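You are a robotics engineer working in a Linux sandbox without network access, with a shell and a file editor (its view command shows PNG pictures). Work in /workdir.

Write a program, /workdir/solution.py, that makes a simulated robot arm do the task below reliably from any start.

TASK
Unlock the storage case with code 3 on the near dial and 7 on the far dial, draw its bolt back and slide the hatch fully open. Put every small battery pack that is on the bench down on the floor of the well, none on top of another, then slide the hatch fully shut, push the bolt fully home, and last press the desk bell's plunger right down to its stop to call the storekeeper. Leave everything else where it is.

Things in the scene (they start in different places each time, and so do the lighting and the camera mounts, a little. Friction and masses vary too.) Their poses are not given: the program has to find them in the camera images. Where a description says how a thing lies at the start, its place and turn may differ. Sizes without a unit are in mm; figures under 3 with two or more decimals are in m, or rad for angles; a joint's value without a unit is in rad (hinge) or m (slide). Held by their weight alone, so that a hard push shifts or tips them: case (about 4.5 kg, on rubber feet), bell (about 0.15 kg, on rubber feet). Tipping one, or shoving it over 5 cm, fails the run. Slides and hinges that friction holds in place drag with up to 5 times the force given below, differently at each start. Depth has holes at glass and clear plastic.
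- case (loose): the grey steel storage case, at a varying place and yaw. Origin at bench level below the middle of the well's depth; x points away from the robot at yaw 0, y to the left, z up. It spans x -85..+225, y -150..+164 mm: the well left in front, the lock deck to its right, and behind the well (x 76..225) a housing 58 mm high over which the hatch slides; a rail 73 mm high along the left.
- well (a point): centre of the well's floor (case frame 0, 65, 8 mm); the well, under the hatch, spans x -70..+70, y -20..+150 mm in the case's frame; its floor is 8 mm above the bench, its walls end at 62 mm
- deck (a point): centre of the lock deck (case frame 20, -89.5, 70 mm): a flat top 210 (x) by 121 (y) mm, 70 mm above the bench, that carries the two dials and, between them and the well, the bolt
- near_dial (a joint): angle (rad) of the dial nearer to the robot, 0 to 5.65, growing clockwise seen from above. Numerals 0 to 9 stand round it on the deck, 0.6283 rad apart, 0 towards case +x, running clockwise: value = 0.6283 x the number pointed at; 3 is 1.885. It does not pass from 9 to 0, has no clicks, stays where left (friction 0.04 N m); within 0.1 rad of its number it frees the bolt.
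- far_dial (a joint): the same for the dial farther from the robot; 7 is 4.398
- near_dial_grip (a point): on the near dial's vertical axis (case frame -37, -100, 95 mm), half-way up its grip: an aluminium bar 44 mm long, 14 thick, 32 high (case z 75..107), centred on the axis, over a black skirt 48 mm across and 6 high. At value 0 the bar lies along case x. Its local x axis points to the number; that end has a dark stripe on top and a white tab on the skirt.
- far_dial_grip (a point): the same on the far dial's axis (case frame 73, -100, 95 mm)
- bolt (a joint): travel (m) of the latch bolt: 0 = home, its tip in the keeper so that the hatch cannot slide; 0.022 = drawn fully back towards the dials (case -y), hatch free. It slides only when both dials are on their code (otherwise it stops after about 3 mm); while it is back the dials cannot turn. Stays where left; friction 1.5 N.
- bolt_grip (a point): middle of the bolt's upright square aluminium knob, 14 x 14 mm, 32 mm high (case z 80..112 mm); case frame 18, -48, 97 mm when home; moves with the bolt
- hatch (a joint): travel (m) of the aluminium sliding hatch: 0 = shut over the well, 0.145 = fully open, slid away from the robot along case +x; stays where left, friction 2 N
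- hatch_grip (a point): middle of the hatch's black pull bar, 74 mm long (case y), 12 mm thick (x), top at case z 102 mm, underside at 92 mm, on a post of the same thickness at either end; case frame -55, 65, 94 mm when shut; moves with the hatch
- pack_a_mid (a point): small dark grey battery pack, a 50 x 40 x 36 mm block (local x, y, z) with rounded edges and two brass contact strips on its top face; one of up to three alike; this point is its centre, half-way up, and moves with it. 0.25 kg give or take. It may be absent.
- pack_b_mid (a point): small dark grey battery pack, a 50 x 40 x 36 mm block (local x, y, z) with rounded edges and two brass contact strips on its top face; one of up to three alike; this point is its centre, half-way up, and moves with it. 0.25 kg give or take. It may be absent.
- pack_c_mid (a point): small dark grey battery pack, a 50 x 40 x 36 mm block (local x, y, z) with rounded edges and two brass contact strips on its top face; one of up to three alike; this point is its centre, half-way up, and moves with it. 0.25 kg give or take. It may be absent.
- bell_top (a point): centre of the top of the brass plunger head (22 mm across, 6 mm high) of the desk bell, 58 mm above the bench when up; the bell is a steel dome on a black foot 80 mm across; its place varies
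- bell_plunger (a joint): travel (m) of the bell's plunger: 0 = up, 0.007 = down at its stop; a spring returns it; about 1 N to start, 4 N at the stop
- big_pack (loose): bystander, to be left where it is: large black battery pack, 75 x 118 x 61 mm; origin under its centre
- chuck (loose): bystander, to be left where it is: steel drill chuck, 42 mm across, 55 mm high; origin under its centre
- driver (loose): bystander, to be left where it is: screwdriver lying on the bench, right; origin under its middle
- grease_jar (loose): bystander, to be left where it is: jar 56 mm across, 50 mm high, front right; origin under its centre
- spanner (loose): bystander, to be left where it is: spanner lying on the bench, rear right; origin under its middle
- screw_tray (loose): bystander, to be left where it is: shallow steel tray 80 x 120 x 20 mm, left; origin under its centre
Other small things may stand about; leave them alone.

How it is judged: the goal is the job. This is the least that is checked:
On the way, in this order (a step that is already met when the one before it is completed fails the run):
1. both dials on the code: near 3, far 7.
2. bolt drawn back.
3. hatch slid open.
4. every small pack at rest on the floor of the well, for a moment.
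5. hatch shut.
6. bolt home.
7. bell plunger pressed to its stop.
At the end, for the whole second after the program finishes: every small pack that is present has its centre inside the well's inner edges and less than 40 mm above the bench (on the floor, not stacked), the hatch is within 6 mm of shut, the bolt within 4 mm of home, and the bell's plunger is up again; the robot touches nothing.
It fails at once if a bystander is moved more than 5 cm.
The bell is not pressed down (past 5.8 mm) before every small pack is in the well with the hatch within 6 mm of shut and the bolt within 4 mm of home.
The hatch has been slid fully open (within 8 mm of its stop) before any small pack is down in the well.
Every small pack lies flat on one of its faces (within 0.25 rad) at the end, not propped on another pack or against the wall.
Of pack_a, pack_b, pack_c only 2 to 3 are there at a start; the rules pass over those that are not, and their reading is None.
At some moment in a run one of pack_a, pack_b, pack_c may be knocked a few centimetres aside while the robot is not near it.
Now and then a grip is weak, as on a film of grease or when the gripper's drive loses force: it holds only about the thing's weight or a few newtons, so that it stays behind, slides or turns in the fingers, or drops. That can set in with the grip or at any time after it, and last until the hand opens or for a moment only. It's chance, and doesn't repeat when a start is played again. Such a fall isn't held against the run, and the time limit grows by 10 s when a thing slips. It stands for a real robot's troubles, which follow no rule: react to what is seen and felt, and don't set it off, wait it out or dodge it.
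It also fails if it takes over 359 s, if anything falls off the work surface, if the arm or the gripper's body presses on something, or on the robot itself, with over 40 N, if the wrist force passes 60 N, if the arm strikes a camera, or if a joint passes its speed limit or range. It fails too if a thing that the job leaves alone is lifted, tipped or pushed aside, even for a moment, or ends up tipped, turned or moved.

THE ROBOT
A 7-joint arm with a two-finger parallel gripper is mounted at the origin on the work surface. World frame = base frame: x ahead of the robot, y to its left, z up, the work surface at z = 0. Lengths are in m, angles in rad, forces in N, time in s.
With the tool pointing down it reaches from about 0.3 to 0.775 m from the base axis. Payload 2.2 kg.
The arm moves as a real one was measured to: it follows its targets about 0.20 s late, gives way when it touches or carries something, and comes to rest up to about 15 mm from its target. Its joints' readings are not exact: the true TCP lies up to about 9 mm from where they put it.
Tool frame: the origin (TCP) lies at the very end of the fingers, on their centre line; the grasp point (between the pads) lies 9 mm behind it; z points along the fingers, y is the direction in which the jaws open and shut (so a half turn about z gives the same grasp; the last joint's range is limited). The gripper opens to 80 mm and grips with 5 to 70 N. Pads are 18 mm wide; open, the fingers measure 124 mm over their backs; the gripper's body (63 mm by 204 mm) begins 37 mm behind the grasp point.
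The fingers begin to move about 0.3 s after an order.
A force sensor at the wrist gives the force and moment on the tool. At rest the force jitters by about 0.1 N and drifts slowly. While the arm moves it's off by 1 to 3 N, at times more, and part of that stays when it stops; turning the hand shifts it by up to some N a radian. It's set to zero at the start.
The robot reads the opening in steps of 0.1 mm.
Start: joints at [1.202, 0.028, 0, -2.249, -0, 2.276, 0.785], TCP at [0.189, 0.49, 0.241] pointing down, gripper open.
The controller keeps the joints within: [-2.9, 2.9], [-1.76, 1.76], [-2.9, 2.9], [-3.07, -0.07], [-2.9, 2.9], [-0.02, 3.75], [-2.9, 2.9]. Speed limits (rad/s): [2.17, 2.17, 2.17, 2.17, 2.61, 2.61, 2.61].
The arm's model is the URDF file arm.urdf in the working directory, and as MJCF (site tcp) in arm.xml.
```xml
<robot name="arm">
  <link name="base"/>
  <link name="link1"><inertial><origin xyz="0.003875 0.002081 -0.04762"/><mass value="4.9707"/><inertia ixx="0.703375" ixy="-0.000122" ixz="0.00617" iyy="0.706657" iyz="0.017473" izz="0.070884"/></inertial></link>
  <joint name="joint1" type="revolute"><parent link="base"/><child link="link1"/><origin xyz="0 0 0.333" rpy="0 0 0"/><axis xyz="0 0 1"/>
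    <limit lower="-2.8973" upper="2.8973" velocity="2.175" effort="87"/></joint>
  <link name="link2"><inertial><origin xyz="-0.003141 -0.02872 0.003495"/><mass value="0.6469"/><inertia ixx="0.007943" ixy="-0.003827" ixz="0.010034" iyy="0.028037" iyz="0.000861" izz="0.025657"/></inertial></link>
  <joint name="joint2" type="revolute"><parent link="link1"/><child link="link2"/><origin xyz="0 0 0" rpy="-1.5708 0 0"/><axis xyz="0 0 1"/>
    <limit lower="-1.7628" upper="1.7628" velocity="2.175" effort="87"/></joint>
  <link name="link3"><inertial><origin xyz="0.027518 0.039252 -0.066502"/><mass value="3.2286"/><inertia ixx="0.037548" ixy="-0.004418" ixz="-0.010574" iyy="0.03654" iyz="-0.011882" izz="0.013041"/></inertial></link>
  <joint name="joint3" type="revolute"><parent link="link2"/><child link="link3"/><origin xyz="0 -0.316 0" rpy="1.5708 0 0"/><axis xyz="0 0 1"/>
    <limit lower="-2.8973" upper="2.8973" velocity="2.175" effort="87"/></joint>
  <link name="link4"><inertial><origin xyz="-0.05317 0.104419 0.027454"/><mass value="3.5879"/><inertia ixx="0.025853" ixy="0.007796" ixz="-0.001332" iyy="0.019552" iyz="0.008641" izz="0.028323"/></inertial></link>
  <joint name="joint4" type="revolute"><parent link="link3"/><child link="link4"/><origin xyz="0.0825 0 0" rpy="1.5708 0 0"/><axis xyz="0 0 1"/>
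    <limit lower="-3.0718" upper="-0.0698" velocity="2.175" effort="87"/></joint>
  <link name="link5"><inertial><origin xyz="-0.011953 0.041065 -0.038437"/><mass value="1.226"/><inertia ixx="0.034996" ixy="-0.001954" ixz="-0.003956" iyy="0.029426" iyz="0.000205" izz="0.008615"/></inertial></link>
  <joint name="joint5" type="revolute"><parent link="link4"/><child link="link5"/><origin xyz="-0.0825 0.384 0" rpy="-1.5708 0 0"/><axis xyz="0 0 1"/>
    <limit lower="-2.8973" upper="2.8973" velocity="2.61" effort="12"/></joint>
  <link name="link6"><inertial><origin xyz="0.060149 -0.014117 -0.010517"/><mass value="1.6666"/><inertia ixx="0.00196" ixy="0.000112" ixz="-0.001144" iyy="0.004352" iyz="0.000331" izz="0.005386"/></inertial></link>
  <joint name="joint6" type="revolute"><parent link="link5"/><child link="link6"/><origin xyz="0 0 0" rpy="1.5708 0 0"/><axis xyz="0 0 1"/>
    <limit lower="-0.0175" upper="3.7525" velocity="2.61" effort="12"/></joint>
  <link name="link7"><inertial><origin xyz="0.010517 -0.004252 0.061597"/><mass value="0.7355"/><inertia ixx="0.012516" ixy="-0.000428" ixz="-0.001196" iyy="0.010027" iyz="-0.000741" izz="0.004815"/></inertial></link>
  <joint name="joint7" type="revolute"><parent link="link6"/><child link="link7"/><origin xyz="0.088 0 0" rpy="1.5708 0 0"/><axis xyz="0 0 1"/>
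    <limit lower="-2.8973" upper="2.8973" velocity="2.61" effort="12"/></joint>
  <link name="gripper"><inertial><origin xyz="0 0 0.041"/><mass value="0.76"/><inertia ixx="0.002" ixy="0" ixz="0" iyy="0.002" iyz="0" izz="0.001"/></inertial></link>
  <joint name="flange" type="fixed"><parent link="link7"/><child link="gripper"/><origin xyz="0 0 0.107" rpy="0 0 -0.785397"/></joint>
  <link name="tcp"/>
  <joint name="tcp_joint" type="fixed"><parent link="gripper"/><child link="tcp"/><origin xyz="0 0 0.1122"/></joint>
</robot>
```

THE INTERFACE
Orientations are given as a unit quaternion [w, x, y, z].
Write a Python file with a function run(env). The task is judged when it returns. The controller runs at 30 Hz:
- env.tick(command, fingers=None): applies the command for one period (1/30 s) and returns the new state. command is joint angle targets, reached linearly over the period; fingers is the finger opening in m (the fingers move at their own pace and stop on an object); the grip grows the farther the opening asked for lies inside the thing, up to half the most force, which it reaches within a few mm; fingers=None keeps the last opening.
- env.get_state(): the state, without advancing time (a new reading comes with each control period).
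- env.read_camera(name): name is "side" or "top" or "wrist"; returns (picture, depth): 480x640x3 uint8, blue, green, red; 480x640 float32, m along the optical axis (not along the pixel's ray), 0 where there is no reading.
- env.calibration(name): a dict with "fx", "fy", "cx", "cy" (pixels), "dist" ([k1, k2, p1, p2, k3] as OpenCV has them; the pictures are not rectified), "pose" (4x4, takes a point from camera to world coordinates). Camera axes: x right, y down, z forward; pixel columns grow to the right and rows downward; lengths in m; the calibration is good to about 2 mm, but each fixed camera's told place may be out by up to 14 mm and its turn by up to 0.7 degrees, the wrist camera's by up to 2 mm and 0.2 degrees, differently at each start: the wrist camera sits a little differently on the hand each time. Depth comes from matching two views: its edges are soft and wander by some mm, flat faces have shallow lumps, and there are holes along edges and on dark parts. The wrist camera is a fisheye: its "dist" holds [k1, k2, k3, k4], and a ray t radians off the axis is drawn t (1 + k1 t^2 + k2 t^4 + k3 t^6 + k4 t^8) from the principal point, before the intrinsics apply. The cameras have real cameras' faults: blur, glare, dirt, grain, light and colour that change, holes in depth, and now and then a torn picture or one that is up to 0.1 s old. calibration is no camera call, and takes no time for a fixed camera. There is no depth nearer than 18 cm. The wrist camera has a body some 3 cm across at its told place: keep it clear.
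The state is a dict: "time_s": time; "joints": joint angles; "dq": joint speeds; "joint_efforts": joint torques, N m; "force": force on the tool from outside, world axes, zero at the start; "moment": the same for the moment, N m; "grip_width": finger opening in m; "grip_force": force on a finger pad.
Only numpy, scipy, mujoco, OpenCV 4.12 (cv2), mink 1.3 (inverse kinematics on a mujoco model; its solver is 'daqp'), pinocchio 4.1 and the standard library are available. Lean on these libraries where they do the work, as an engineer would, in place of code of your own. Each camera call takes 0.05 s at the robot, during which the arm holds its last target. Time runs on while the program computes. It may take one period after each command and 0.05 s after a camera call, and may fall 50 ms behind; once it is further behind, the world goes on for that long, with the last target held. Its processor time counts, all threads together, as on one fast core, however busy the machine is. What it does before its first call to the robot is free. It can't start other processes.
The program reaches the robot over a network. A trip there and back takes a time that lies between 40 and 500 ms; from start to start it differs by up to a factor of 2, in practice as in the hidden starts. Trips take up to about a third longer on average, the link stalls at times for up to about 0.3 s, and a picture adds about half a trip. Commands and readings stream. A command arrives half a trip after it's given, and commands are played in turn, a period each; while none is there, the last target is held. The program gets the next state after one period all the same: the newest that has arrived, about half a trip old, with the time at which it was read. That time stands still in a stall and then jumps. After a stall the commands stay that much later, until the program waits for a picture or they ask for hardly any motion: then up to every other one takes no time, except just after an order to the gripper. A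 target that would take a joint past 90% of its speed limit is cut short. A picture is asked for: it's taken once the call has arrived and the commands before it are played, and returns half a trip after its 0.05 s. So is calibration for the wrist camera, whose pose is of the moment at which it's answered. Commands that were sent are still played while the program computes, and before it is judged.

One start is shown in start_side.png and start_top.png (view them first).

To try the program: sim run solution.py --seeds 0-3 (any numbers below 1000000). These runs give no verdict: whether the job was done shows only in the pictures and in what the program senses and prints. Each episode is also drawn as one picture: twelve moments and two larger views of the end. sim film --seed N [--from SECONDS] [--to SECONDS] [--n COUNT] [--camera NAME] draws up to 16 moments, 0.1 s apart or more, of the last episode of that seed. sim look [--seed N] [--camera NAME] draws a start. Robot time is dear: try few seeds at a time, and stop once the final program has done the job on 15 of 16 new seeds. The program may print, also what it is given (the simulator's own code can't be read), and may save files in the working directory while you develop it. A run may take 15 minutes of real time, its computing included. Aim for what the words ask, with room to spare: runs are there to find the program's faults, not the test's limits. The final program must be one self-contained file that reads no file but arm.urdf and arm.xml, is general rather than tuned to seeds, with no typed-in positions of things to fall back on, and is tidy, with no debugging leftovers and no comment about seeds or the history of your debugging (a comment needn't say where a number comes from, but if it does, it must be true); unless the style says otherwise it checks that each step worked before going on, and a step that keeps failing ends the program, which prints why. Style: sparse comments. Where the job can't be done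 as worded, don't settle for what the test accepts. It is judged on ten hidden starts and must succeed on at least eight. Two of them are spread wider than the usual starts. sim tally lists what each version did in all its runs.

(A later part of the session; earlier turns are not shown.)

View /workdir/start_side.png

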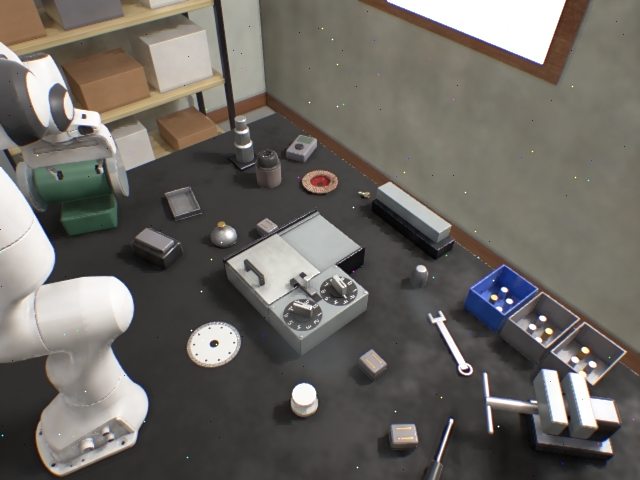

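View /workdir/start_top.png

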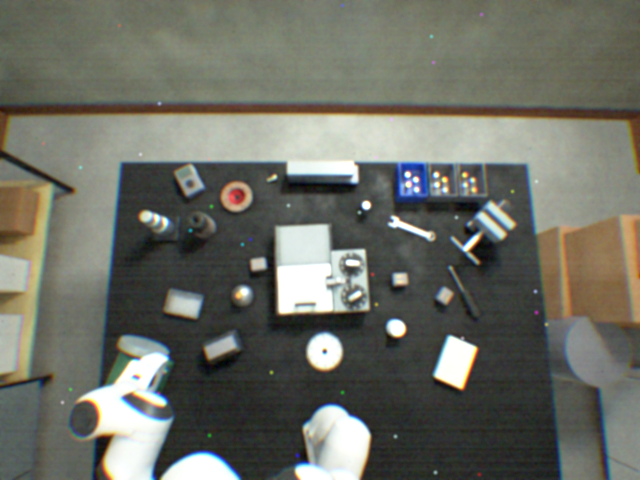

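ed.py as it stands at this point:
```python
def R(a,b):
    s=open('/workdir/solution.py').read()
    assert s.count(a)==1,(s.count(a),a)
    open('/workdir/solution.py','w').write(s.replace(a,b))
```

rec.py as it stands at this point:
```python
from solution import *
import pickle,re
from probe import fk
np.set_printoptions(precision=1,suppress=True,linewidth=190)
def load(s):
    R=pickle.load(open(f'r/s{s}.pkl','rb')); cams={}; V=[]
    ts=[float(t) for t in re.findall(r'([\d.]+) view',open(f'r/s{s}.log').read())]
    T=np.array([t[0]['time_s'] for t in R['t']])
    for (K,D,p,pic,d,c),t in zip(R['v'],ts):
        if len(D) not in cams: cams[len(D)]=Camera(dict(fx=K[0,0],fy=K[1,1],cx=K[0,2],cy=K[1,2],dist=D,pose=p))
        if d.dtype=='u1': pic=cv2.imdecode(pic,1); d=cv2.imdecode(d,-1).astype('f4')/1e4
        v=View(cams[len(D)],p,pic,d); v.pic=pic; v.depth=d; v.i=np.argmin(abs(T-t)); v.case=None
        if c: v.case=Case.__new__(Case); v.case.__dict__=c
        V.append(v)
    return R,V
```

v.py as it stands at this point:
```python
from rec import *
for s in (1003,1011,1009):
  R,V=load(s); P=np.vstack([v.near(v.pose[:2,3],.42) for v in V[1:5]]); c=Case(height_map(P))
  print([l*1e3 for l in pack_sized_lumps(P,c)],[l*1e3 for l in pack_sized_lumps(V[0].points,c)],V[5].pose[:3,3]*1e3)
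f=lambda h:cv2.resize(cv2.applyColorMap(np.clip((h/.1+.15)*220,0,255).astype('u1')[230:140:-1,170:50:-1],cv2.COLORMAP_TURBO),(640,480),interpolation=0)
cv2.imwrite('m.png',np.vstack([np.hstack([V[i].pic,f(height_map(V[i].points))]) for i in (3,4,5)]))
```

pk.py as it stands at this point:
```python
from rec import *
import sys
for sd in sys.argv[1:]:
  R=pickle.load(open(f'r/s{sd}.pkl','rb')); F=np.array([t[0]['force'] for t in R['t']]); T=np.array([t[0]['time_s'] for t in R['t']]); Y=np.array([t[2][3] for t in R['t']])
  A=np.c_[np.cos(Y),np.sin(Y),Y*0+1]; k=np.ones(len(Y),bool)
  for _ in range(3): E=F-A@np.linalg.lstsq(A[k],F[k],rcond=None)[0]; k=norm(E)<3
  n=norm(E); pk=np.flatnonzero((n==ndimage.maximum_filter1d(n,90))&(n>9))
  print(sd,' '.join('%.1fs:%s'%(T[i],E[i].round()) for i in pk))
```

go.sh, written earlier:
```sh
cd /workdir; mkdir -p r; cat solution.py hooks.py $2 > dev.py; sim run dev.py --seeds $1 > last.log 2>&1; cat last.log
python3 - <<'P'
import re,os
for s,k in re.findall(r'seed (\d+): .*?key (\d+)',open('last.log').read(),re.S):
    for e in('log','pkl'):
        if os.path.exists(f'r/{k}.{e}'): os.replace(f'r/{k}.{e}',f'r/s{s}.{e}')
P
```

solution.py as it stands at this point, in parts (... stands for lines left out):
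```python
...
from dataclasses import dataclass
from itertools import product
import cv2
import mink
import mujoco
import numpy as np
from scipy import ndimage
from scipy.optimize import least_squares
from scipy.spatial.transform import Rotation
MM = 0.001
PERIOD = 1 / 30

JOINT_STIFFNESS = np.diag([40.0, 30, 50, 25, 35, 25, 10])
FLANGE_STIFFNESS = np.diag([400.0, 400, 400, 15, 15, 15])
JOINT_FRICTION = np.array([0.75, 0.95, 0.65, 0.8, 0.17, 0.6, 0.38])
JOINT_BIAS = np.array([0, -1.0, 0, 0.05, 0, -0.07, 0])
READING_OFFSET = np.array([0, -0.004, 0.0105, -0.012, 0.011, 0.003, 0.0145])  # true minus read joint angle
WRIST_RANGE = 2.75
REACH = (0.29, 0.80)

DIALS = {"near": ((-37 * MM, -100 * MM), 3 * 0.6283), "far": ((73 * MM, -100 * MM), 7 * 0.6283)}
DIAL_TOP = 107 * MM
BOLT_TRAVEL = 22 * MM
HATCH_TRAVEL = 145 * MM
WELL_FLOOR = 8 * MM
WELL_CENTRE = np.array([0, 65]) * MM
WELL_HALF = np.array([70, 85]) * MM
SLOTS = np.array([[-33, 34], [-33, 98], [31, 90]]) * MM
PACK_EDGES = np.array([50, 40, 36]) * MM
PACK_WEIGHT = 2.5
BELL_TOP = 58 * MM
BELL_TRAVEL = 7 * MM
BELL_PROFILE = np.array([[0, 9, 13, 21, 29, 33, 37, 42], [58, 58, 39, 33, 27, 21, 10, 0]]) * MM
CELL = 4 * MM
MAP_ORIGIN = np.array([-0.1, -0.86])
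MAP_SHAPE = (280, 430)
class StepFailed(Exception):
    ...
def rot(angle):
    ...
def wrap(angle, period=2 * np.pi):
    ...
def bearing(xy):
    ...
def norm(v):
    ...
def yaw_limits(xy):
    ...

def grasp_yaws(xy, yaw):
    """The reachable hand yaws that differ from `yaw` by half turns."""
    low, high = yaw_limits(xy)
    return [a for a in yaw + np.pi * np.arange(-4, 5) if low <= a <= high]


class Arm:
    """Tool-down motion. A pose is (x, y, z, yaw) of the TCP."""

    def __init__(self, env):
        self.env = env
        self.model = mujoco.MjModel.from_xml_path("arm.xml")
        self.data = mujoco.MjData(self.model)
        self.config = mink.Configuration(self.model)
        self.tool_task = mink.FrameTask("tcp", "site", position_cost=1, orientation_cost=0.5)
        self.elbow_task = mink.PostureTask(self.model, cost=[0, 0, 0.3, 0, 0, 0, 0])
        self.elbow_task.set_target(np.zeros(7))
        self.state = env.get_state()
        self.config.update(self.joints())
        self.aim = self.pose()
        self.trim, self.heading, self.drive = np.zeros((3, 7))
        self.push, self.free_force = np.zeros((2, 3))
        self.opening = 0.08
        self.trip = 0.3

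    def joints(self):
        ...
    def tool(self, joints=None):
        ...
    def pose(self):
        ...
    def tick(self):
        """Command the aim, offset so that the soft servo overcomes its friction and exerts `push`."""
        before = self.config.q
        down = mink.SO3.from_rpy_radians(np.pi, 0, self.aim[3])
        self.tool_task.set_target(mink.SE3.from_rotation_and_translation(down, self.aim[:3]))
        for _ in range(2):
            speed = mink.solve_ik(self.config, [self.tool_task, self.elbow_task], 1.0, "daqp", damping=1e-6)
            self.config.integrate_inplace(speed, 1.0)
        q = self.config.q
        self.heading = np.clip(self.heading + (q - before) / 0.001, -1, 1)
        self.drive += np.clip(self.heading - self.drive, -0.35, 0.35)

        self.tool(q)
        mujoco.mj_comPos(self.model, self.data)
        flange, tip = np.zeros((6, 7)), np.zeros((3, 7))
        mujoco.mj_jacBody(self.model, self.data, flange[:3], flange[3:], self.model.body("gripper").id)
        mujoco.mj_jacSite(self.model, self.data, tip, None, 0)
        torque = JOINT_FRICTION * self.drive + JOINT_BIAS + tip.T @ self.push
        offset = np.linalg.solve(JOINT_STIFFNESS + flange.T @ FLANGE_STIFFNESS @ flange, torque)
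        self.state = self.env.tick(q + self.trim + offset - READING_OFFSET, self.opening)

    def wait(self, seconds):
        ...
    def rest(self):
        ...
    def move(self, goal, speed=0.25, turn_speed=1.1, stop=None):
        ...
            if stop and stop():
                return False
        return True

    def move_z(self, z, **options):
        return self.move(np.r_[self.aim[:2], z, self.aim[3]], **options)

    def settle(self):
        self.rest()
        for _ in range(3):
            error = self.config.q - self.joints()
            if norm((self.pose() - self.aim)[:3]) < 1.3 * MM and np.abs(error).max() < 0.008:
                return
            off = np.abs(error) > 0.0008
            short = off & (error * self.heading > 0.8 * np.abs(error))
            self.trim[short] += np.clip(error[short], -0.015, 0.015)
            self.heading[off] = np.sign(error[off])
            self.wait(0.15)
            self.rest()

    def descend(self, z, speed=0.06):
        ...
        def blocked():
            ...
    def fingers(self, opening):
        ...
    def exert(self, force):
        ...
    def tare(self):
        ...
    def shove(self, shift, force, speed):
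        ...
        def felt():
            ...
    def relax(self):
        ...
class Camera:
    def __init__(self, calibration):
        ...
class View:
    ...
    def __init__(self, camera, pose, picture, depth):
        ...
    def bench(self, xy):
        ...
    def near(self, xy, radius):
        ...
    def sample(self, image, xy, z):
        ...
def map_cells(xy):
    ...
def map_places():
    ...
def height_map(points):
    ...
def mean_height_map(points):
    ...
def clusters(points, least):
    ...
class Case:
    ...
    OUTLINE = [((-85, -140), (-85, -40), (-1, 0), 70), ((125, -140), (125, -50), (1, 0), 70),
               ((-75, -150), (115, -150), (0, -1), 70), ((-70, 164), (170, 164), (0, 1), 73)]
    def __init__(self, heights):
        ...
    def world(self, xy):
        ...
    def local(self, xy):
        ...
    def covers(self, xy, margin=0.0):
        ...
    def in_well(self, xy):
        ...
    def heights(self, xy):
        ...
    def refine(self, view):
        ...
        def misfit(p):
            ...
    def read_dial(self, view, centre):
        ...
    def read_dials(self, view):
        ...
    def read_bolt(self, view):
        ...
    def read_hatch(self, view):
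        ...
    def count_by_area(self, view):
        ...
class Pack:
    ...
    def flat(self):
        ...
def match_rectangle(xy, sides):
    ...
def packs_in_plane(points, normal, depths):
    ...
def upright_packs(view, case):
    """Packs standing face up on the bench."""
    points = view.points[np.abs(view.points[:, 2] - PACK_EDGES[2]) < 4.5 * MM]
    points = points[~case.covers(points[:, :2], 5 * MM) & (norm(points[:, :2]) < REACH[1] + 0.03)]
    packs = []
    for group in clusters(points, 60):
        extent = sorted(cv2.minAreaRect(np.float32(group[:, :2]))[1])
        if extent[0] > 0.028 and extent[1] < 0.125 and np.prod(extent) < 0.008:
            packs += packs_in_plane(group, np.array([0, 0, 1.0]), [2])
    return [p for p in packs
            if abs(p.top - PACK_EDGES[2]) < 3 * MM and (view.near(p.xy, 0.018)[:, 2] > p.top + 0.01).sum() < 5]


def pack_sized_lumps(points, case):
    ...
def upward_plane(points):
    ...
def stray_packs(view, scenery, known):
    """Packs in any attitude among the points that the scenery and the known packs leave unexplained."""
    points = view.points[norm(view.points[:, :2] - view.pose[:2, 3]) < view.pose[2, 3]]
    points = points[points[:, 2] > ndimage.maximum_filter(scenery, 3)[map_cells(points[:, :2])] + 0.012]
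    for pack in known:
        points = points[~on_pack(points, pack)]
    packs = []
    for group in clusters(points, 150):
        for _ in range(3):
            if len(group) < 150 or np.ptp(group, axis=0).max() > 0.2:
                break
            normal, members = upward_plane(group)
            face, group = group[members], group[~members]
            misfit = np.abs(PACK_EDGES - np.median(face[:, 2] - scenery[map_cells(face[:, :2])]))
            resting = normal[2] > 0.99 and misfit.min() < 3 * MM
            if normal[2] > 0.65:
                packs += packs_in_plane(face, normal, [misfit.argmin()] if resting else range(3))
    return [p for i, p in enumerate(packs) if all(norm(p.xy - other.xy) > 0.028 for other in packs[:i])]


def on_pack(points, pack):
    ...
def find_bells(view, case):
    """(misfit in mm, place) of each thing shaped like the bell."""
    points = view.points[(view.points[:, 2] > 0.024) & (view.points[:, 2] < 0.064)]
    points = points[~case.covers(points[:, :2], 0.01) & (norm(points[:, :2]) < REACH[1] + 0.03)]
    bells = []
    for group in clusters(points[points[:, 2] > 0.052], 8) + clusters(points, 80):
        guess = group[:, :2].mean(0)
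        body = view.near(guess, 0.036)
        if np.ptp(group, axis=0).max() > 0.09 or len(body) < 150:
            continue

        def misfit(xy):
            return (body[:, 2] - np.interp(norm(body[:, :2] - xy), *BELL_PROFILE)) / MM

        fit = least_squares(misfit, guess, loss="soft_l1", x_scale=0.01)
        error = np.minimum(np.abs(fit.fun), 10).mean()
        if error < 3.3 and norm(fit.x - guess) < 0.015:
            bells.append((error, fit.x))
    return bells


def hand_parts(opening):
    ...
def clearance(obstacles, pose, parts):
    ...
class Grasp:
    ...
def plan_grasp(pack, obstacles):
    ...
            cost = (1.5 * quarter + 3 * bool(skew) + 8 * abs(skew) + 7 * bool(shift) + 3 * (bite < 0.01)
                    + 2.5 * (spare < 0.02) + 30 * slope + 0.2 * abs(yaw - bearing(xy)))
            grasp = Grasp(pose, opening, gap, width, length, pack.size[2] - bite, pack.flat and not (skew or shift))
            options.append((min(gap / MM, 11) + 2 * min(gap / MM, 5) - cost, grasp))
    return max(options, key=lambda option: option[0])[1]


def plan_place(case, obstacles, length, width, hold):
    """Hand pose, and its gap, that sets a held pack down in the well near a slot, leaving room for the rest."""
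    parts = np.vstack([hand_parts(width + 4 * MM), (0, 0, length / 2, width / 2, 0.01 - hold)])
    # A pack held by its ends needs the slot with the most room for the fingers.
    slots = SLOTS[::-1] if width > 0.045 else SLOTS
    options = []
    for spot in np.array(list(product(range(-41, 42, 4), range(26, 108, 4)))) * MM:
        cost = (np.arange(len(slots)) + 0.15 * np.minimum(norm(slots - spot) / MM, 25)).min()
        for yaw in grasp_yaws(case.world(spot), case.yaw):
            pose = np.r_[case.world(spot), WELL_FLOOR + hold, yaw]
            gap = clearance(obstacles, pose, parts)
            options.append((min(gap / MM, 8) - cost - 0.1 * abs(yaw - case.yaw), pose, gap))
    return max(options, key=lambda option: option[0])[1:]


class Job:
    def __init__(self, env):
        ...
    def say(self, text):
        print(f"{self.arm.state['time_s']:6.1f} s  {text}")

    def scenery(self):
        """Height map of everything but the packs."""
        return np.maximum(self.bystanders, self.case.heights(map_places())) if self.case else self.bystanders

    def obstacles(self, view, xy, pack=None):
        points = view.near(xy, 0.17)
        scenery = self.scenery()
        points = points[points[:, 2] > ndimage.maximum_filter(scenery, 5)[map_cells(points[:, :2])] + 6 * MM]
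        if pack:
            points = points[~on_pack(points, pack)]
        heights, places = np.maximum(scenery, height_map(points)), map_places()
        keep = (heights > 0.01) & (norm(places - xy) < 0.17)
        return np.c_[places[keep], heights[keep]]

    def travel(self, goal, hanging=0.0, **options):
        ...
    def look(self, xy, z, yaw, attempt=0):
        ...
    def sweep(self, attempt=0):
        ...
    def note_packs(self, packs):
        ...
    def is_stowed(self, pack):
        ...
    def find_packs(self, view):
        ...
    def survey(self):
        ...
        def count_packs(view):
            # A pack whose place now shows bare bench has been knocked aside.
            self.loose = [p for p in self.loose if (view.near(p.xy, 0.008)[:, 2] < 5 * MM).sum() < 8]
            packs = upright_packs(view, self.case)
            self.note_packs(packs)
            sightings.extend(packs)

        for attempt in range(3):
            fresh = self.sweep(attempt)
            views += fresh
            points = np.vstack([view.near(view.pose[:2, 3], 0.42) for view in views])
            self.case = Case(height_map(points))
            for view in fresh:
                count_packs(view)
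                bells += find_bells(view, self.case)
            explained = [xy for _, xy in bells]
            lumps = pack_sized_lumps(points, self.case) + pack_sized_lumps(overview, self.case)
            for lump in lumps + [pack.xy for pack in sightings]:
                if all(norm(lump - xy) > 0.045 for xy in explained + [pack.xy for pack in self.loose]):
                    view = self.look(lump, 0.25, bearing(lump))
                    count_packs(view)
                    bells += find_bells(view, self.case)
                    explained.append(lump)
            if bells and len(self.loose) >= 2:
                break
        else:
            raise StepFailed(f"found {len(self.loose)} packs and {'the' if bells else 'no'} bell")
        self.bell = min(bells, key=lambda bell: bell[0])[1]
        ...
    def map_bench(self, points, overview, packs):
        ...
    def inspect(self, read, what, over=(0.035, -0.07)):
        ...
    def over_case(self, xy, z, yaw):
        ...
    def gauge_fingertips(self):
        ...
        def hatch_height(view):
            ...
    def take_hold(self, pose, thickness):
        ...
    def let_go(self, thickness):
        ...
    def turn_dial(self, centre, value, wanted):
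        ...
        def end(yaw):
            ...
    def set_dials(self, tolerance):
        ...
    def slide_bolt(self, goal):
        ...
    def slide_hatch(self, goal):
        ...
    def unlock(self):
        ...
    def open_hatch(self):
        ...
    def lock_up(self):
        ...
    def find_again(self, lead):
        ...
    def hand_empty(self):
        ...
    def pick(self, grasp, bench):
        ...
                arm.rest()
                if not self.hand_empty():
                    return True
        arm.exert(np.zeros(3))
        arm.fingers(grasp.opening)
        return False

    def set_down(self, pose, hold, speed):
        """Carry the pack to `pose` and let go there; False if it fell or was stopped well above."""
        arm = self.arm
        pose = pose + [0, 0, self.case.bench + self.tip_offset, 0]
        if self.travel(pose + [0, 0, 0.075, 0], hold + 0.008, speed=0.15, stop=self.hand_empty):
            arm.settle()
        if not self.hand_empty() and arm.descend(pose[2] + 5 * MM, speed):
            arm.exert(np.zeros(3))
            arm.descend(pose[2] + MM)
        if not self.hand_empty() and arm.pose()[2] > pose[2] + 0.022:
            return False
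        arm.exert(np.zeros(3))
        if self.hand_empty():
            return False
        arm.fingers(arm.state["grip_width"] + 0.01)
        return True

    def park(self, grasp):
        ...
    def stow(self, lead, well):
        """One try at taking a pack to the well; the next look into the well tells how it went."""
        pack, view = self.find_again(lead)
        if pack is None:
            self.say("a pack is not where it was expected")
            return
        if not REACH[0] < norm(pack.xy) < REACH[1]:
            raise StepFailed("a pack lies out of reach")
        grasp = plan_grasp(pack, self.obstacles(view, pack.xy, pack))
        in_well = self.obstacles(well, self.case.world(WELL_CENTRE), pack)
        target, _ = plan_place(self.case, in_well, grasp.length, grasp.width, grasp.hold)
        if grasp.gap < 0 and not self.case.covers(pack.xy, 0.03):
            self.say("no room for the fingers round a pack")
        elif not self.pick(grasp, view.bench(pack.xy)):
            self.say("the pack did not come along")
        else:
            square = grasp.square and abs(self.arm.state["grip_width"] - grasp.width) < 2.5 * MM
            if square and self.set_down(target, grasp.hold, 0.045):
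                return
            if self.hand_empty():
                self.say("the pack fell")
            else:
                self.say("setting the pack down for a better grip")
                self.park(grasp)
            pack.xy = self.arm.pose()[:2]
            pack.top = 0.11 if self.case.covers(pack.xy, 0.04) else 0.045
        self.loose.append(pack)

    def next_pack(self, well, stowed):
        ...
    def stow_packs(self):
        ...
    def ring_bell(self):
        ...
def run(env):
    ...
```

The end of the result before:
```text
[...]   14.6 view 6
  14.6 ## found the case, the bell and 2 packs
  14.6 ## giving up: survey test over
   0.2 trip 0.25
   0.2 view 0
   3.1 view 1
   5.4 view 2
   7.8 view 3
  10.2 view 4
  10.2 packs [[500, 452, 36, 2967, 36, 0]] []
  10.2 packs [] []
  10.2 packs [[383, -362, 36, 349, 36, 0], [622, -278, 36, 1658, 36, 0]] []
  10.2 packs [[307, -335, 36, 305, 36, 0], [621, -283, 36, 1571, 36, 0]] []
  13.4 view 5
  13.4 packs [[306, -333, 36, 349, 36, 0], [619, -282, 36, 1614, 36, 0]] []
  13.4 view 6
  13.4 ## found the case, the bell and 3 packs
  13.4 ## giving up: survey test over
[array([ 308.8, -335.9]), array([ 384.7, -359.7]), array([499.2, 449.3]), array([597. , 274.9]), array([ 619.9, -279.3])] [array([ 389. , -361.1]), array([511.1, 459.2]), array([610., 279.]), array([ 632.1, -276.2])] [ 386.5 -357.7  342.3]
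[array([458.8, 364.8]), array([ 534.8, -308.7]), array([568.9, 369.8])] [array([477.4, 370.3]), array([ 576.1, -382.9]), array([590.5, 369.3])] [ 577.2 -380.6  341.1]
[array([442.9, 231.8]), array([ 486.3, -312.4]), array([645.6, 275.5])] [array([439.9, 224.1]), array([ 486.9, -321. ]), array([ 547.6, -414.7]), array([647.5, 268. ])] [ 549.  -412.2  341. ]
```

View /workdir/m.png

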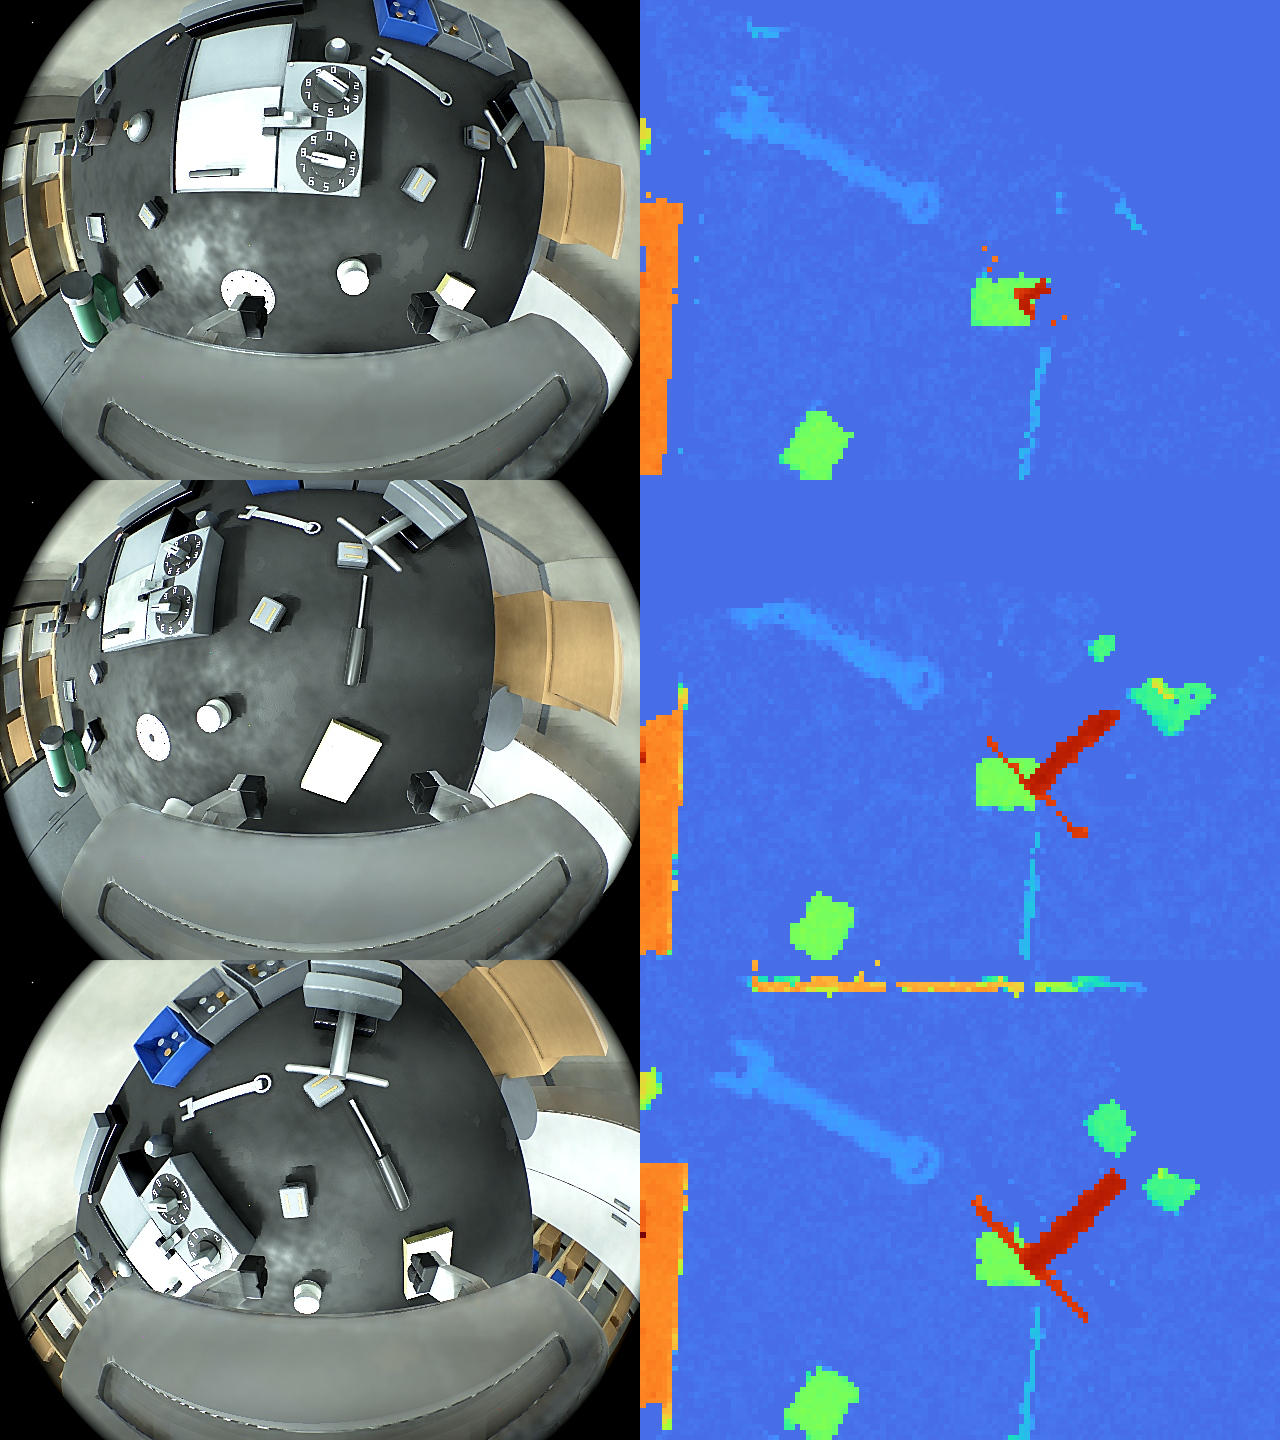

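```bash
cd /workdir; cp solution.py v1.bak; python3 - <<'E'
from ed import R
R("REACH = (0.29, 0.80)\n","REACH = (0.29, 0.83)\nUPRIGHT_REACH = 0.775\nLEAN = 0.75\n")
R("5 * MM) & (norm(points[:, :2]) < REACH[1] + 0.03)","5 * MM) & (norm(points[:, :2]) < REACH[1] + 0.02)")
R("0.01) & (norm(points[:, :2]) < REACH[1] + 0.03)","0.01) & (norm(points[:, :2]) < REACH[1])")
R('''class Arm:
    """Tool-down motion. A pose is (x, y, z, yaw) of the TCP."""''','''def leaning(xy, angle):
    """Rotation that swings the fingers of an upright hand at `xy` away from the base."""
    return Rotation.from_rotvec(np.r_[rot(bearing(xy))[:, 1], 0] * -angle).as_matrix()


class Arm:
    """A pose is (x, y, z, yaw) of the TCP; the tool points down unless `lean` is set."""''')
R("        self.opening = 0.08\n","        self.lean = 0.0\n        self.opening = 0.08\n")
R('''        self.tool_task.set_target(mink.SE3.from_rotation_and_translation(down,''','''        attitude = mink.SO3.from_matrix(leaning(self.aim, self.lean)) @ down
        self.tool_task.set_target(mink.SE3.from_rotation_and_translation(attitude,''')
R('''    def settle(self):''','''    def lean_to(self, angle):
        start = self.lean
        for u in np.linspace(0, 1, 50):
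            self.lean = start + (angle - start) * u * u * (3 - 2 * u)
            self.tick()

    def settle(self):''')
R('''    return [p for p in packs
            if abs(p.top - PACK_EDGES[2]) < 3 * MM and (view.near(p.xy, 0.018)[:, 2] > p.top + 0.01).sum() < 5]''','''    # The bell's dome is as high as a pack, but has its plunger above.
    return [p for p in packs if abs(p.top - PACK_EDGES[2]) < 3 * MM
            and (np.abs(view.near(p.xy, 0.018)[:, 2] - BELL_TOP) < 0.01).sum() < 8]''')
R('''def plan_place(''','''def plan_drag(pack, obstacles):
    """Poses at which a leaning hand grips the pack and, nearer to the robot, lets it go; and their gap."""
    low = obstacles[obstacles[:, 2] < 0.075]
    obstacles = np.vstack([obstacles, low * [1, 1, 0.7], low * [1, 1, 0.4]])
    parts = np.vstack([hand_parts(0.08), (0, 0, 0.01, 0.04, 0)])

    def gap(pose):
        return clearance((obstacles - pose[:3]) @ leaning(pose, LEAN) + pose[:3], pose, parts)

    options, outward = [], bearing(pack.xy)
    for turn, shift, pull, veer in product((0, -0.15, 0.15), (0, 0.007), (0.08, 0.06, 0.04), (0, -0.6, 0.6)):
        start = np.r_[pack.xy - rot(outward)[:, 0] * shift, pack.top - 0.014, outward + turn]
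        end = start - np.r_[rot(outward + veer)[:, 0] * pull, -4 * MM, 0]
        least = min(gap(pose) for pose in np.linspace(start, end, 5))
        options.append((min(least, 0.01) + 0.05 * pull - 0.2 * shift - 0.01 * abs(turn) - MM * abs(veer),
                        start, end, least))
    return max(options, key=lambda option: option[0])[1:]


def plan_place(''')
R("            points = points[~on_pack(points, pack)]\n        heights","            points = points[~on_pack(points, pack) | (points[:, 2] > pack.top + 0.03)]\n        heights")
R('''    def set_down(''','''    def drag_out(self, start, end, bench):
        """Pull a pack from under an overhang, or from beyond the upright hand's reach."""
        arm = self.arm
        start, end = np.array([start, end]) + [0, 0, bench + self.tip_offset, 0]
        back = np.r_[leaning(start, LEAN)[:, 2], 0]

        def blocked():
            return norm(arm.state["force"] - arm.free_force) > 10

        arm.opening = 0.08
        self.travel(start + 0.15 * back)
        arm.lean_to(LEAN)
        arm.move(start + 0.08 * back, 0.08)
        arm.settle()
        arm.tare()
        if arm.move(start, 0.035, stop=blocked):
            arm.settle()
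            arm.fingers(0.0)
            arm.move(end, 0.035, stop=blocked)
            arm.rest()
        arm.relax()
        arm.fingers(0.08)
        arm.move(arm.aim + 0.14 * back, 0.1)
        arm.lean_to(0.0)

    def set_down(''')
R('''        grasp = plan_grasp(pack, self.obstacles(view, pack.xy, pack))
''','''        around = self.obstacles(view, pack.xy, pack)
        grasp = plan_grasp(pack, around)
        far = norm(pack.xy) > UPRIGHT_REACH
        if (far or grasp.gap < 3 * MM) and norm(pack.xy) > 0.6 and not self.case.covers(pack.xy):
            start, end, gap = plan_drag(pack, self.obstacles(view, pack.xy, pack, 0.3))
            if gap > (0 if far else max(grasp.gap, 0)):
                self.say("dragging a pack into the open")
                self.drag_out(start, end, view.bench(pack.xy))
                pack.xy = end[:2]
                self.loose.append(pack)
                return
''')
R('''        around = self.obstacles(view, pack.xy, pack)
        grasp = plan_grasp(pack, around)
''','''        grasp = plan_grasp(pack, self.obstacles(view, pack.xy, pack))
''')
R('''xy, pack=None):
        points = view.near(xy, 0.17)''','''xy, pack=None, radius=0.17):
        points = view.near(xy, radius)''')
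R("(norm(places - xy) < 0.17)","(norm(places - xy) < radius)")
R('''            lumps = pack_sized_lumps(points, self.case) + pack_sized_lumps(overview, self.case)
            for lump in lumps + [pack.xy''','''            expected = [lump for lump in pack_sized_lumps(overview, self.case)
                        if all(norm(lump - xy) > 0.045 for xy in explained)]
            for lump in pack_sized_lumps(points, self.case) + expected + [pack.xy''')
R('''len(self.loose) >= 2:
                break
        else:
            raise StepFailed(f"found {len(self.loose)} packs and {'the' if bells else 'no'} bell")
''','''len(self.loose) >= np.clip(len(expected), 2, 3):
                break
        if not bells or len(self.loose) < 2:
            raise StepFailed(f"found {len(self.loose)} packs and {'the' if bells else 'no'} bell")
        if len(self.loose) < min(len(expected), 3):
            self.say("warning: the overhead picture shows a further pack-sized thing, not recognised as a pack")
''')
h=open('hooks.py').read().replace("_run=run","hook(globals(),'plan_drag',lambda r,*a:L('drag',r[0]*1e3,r[1]*1e3,r[2]*1e3))\n_run=run");open('hooks.py','w').write(h)
E
cat > v.py <<'E'
from rec import *
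for s in list(range(4,22))+[25,33,1009]:
    R,V=load(s); j=Job.__new__(Job); j.loose=[]; j.say=lambda t:print(s,t[-8:],end='; '); j.sweep=lambda a:V[1:5]; j.look=lambda *a:(print('extra',end=' '),V[4])[1]
    c=V[0].camera
    class E:
        calibration=lambda n:dict(fx=c.matrix[0,0],fy=c.matrix[1,1],cx=c.matrix[0,2],cy=c.matrix[1,2],dist=c.dist,pose=V[0].pose); read_camera=lambda n:(V[0].pic,V[0].depth)
    j.env=E; j.survey()
p=max(j.loose,key=lambda p:norm(p.xy)); print(p,plan_grasp(p,j.obstacles(V[5],p.xy,p)).gap,[x*1e3 for x in plan_drag(p,j.obstacles(V[5],p.xy,p,.3))],len(upright_packs(V[5],j.case)))
class Env:
    q=np.array([1.202,.028,0,-2.249,0,2.276,.785]);Q=[]
    def get_state(s): return dict(joints=s.q)
    def tick(s,q,f): s.q=q; s.Q.append(q); return s.get_state()
for r in (.6,.78,.83):
  for turn in (0,.15):
    e=Env(); a=Arm(e); st=np.r_[rot(-.65)[:,0]*r,.022,-.65+turn]; back=np.r_[leaning(st,LEAN)[:,2],0]; a.move(np.array([.5,0,.25,0])); a.move(st+.15*back); e.Q=[]
    a.lean_to(LEAN); a.move(st,.05); a.move(st-np.r_[rot(-.05)[:,0]*.08,0,0],.035); a.move(a.aim+.14*back,.1); a.lean_to(0); Q=np.array(e.Q)
    print(r,Q.min(0),Q.max(0),abs(np.diff(Q,axis=0)).max(0)*30)
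E
python3 v.py
```

```text
4  3 packs; 5  2 packs; 6  2 packs; 7  3 packs; 8  2 packs; 9  2 packs; 10  2 packs; 11  3 packs; 12  3 packs; 13  2 packs; 14  2 packs; 15  3 packs; 16  2 packs; 17  3 packs; extra extra extra extra extra extra 18 s a pack; 18  2 packs; 19  2 packs; 20  3 packs; 21  3 packs; 25  3 packs; 33  3 packs; extra 1009  3 packs; Pack(xy=array([ 0.6, -0.5]), top=np.float64(0.03605393641093577), yaw=np.float64(1.5271630954950384), size=array([0.1, 0. , 0. ]), normal=array([0., 0., 1.])) -0.030451652901493303 [array([ 589.6, -449.6,   22.1, -501.6]), array([ 564.5, -373.7,   26.1, -501.6]), np.float64(9.028239254671115)] 2
0.6 [-0.8  0.  -0.  -2.9 -0.   2.6  0.6] [-0.7  0.8 -0.  -2.3 -0.   3.8  0.8] [0.1 0.6 0.  0.5 0.1 1.4 0.2]
0.6 [-0.8  0.  -0.  -2.9 -0.   2.6  0.5] [-0.7  0.8 -0.  -2.3 -0.   3.8  0.6] [0.1 0.6 0.  0.5 0.1 1.4 0.2]
0.78 [-0.7  0.4 -0.  -2.4 -0.   2.3  0.7] [-0.7  1.  -0.  -1.6 -0.   3.6  0.8] [0.  0.4 0.  0.5 0.1 1.1 0.2]
0.78 [-0.7  0.4 -0.  -2.4 -0.   2.3  0.5] [-0.7  1.  -0.  -1.6 -0.   3.6  0.6] [0.  0.4 0.  0.5 0.1 1.1 0.2]
0.83 [-0.7  0.5 -0.  -2.2 -0.   2.2  0.7] [-0.7  1.2 -0.  -1.3 -0.   3.5  0.8] [0.  0.4 0.  0.6 0.1 1.1 0.2]
0.83 [-0.7  0.5 -0.  -2.2 -0.   2.2  0.5] [-0.7  1.2 -0.  -1.3 -0.   3.5  0.6] [0.  0.4 0.  0.6 0.1 1.1 0.2]
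```

```bash
cd /workdir; python3 - <<'E'
from ed import R
R("norm(pack.xy) > 0.6 and","norm(pack.xy) > LEAN_FROM and")
R("LEAN = 0.75\n","LEAN = 0.75\nLEAN_FROM = 0.71  # nearer to the base, leaning would bring joint 6 close to its limit\n")
E
sed -i 's/for r in (.6,.78,.83)/for r in (.71,)/; s/list(range(4,22))+\[25,33,1009\]/[1009]/; s/rot(-.05)/rot(-.65)/; s/Q.max(0),/Q.max(0)*100,/' v.py; python3 v.py | tail -2; bash go.sh 1009,18; python3 pk.py 1009; sed -n '/ drag /,$p' r/s1009.log | head -40
```

```text
0.71 [-0.7  0.2 -0.  -2.7 -0.   2.4  0.8] [ -65.2   91.6   -1.1 -189.4   -1.5  375.9   79.1] [0.1 0.5 0.  0.5 0.1 1.1 0.2]
0.71 [-0.7  0.2 -0.  -2.7 -0.   2.4  0.6] [ -65.3   91.6   -1.1 -189.4   -0.9  375.9   61.5] [0.1 0.5 0.  0.5 0.1 1.1 0.2]
seed 1009: ran (289.14 s, 6.02 s of it while the program computed)
  peaks (forces smoothed over 0.04 s; joint_speed as a share of its limit): {'wrist_N': 14.81, 'joint_speed': 0.63}
  printed:
    key 3634518
      13.8 s  found the case, the bell and 3 packs
      24.2 s  dials read near 7.77, far 3.48
      52.2 s  dials read near 3.00, far 7.00
      65.9 s  bolt at 22.0 mm after 11.7 N
      82.9 s  hatch at 143.9 mm after 14.0 N
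      84.6 s  0 of 3 packs in the well
      90.0 s  dragging a pack into the open
     113.2 s  0 of 3 packs in the well
     116.2 s  dragging a pack into the open
     138.3 s  0 of 3 packs in the well
     167.5 s  1 of 3 packs in the well
     182.4 s  setting the pack down for a better grip
     197.6 s  1 of 3 packs in the well
     224.2 s  2 of 3 packs in the well
     246.8 s  3 of 3 packs in the well
     263.3 s  hatch at 1.2 mm after 14.8 N
     276.9 s  bolt at 0.4 mm after 12.1 N
     287.4 s  bell pressed 7.4 mm with 9.5 N
     287.4 s  done
seed 18: ran (201.65 s, 3.27 s of it while the program computed)
  peaks (forces smoothed over 0.04 s; joint_speed as a share of its limit): {'wrist_N': 15.0, 'joint_speed': 0.63}
  printed:
    key 3626262
      16.6 s  found the case, the bell and 3 packs
      27.3 s  dials read near 4.48, far 5.30
      50.7 s  dials read near 3.02, far 7.00
      63.2 s  bolt at 22.0 mm after 11.7 N
      80.1 s  hatch at 144.6 mm after 14.4 N
      81.8 s  0 of 3 packs in the well
     108.0 s  1 of 3 packs in the well
     133.8 s  2 of 3 packs in the well
     161.1 s  3 of 3 packs in the well
     177.2 s  hatch at 2.1 mm after 14.8 N
     189.6 s  bolt at 1.0 mm after 10.6 N
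     200.0 s  bell pressed 7.5 mm with 10.1 N
     200.0 s  done
seed 18 drawn, picture: /workdir/pics/film_90_18.png
seed 1009 drawn, picture: /workdir/pics/film_90_1009.png
2 run
1009 20.6s:[-4. -0.  9.] 34.0s:[-10.   3.   8.] 42.8s:[ 7. -6. -7.] 46.1s:[-6. -0.  7.] 57.2s:[ -2. -11.   0.] 59.7s:[ 2. 16. -1.] 61.8s:[ 1. 12. -1.] 78.4s:[-14.   1.   1.] 258.5s:[15. -1. -2.] 270.8s:[ -2. -15.  -0.] 272.6s:[ -1. -12.  -0.] 285.2s:[-3. -1. 13.]
  90.0 drag [ 593.6 -450.3   22.  -649.1] [ 529.8 -402.    26.  -649.1] 3.3774197878977414
  90.0 ## dragging a pack into the open
  96.5 settle [-0.7 -0.6  0.   2.4]
 100.9 settle [ 0.5  0.3 -0.   2.1]
 102.2 fingers 0.0 -> 45.3 24.9N [ 0.6  0.5 -0.1 -2. ] [-3.9  0.5 -0.3]
 107.3 fingers 80.0 -> 80.0 0.0N [-0.1  0.1  0.  -0. ] [-3.8  0.1 -0.3]
 113.2 view 15
 113.2 case True [559.4 -53.8 -65.6  -2.7]
 113.2 packs [[444, 230, 36, 742, 36, 0], [488, -308, 36, 2574, 36, 0]] []
 113.2 area 0
 113.2 ## 0 of 3 packs in the well
 116.2 view 16
 116.2 packs [[489, -315, 36, 2618, 36, 0], [599, -458, 36, 1702, 36, 0]] []
 116.2 grasp [  599.   -457.6    22.4 -1439.9] skew 0.00 open,gap,w,square,hold [ 64.  -29.5  40.    1.   22.5]
 116.2 drag [ 599.  -457.6   21.9 -652.3] [ 551.4 -421.2   25.9 -652.3] 3.5297667679910423
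 116.2 ## dragging a pack into the open
 121.9 settle [-0.4 -0.4  0.1  2.1]
 127.0 settle [-0.1 -0.8  0.4 -0.7]
 128.1 fingers 0.0 -> 53.6 30.2N [ 0.3 -0.1  0.3 -3.3] [-3.8  2.1  0.2]
 132.3 fingers 80.0 -> 80.0 0.0N [-0.1  0.1 -0.   0.1] [-3.8 -0.2 -0.4]
 138.3 view 17
 138.3 case True [559.2 -53.7 -64.   -2.7]
 138.3 packs [[445, 230, 36, 742, 36, 0]] []
 138.3 area 0
 138.3 ## 0 of 3 packs in the well
 141.0 view 18
 141.0 packs [[487, -313, 36, 2618, 36, 0], [553, -426, 36, 1789, 36, 0]] []
 141.0 grasp [  487.1  -312.8    22.6 -2094.4] skew 0.00 open,gap,w,square,hold [74.  39.4 50.   1.  22.5]
 141.0 place [31. 90.] 3.14 10.5
 144.9 settle [-0.7 -0.7 -0.2 -1.9]
 146.7 descend True [-0.6 -0.9 -0.8 -1.9] [-3.4  3.  -0.1]
 147.2 settle [-0.2 -1.1 -0.6 -1.9]
 148.2 fingers 0.0 -> 49.8 34.9N [-0.  -1.2 -0.5 -1.9] [-3.9  3.6  0.9]
 157.9 settle [ 0.5 -0.5  0.5  0.4]
 160.1 descend True [-0.3 -0.5  1.7  0.6] [-1.4  3.8 -3.6]
 161.3 descend True [-1.4 -0.6 -0.6  0.6] [-1.5  3.9 -2.7]
 162.7 fingers 59.8 -> 59.8 0.0N [ 2.  -0.4  1.6  0.6] [-1.5  3.8  0. ]
 167.5 view 19
 167.5 case True [558.5 -53.9 -61.8  -2.7]
 167.5 packs [[444, 230, 36, 785, 36, 0], [594, 33, 44, 1484, 36, 9]] [array([29.5, 89.1])]
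```

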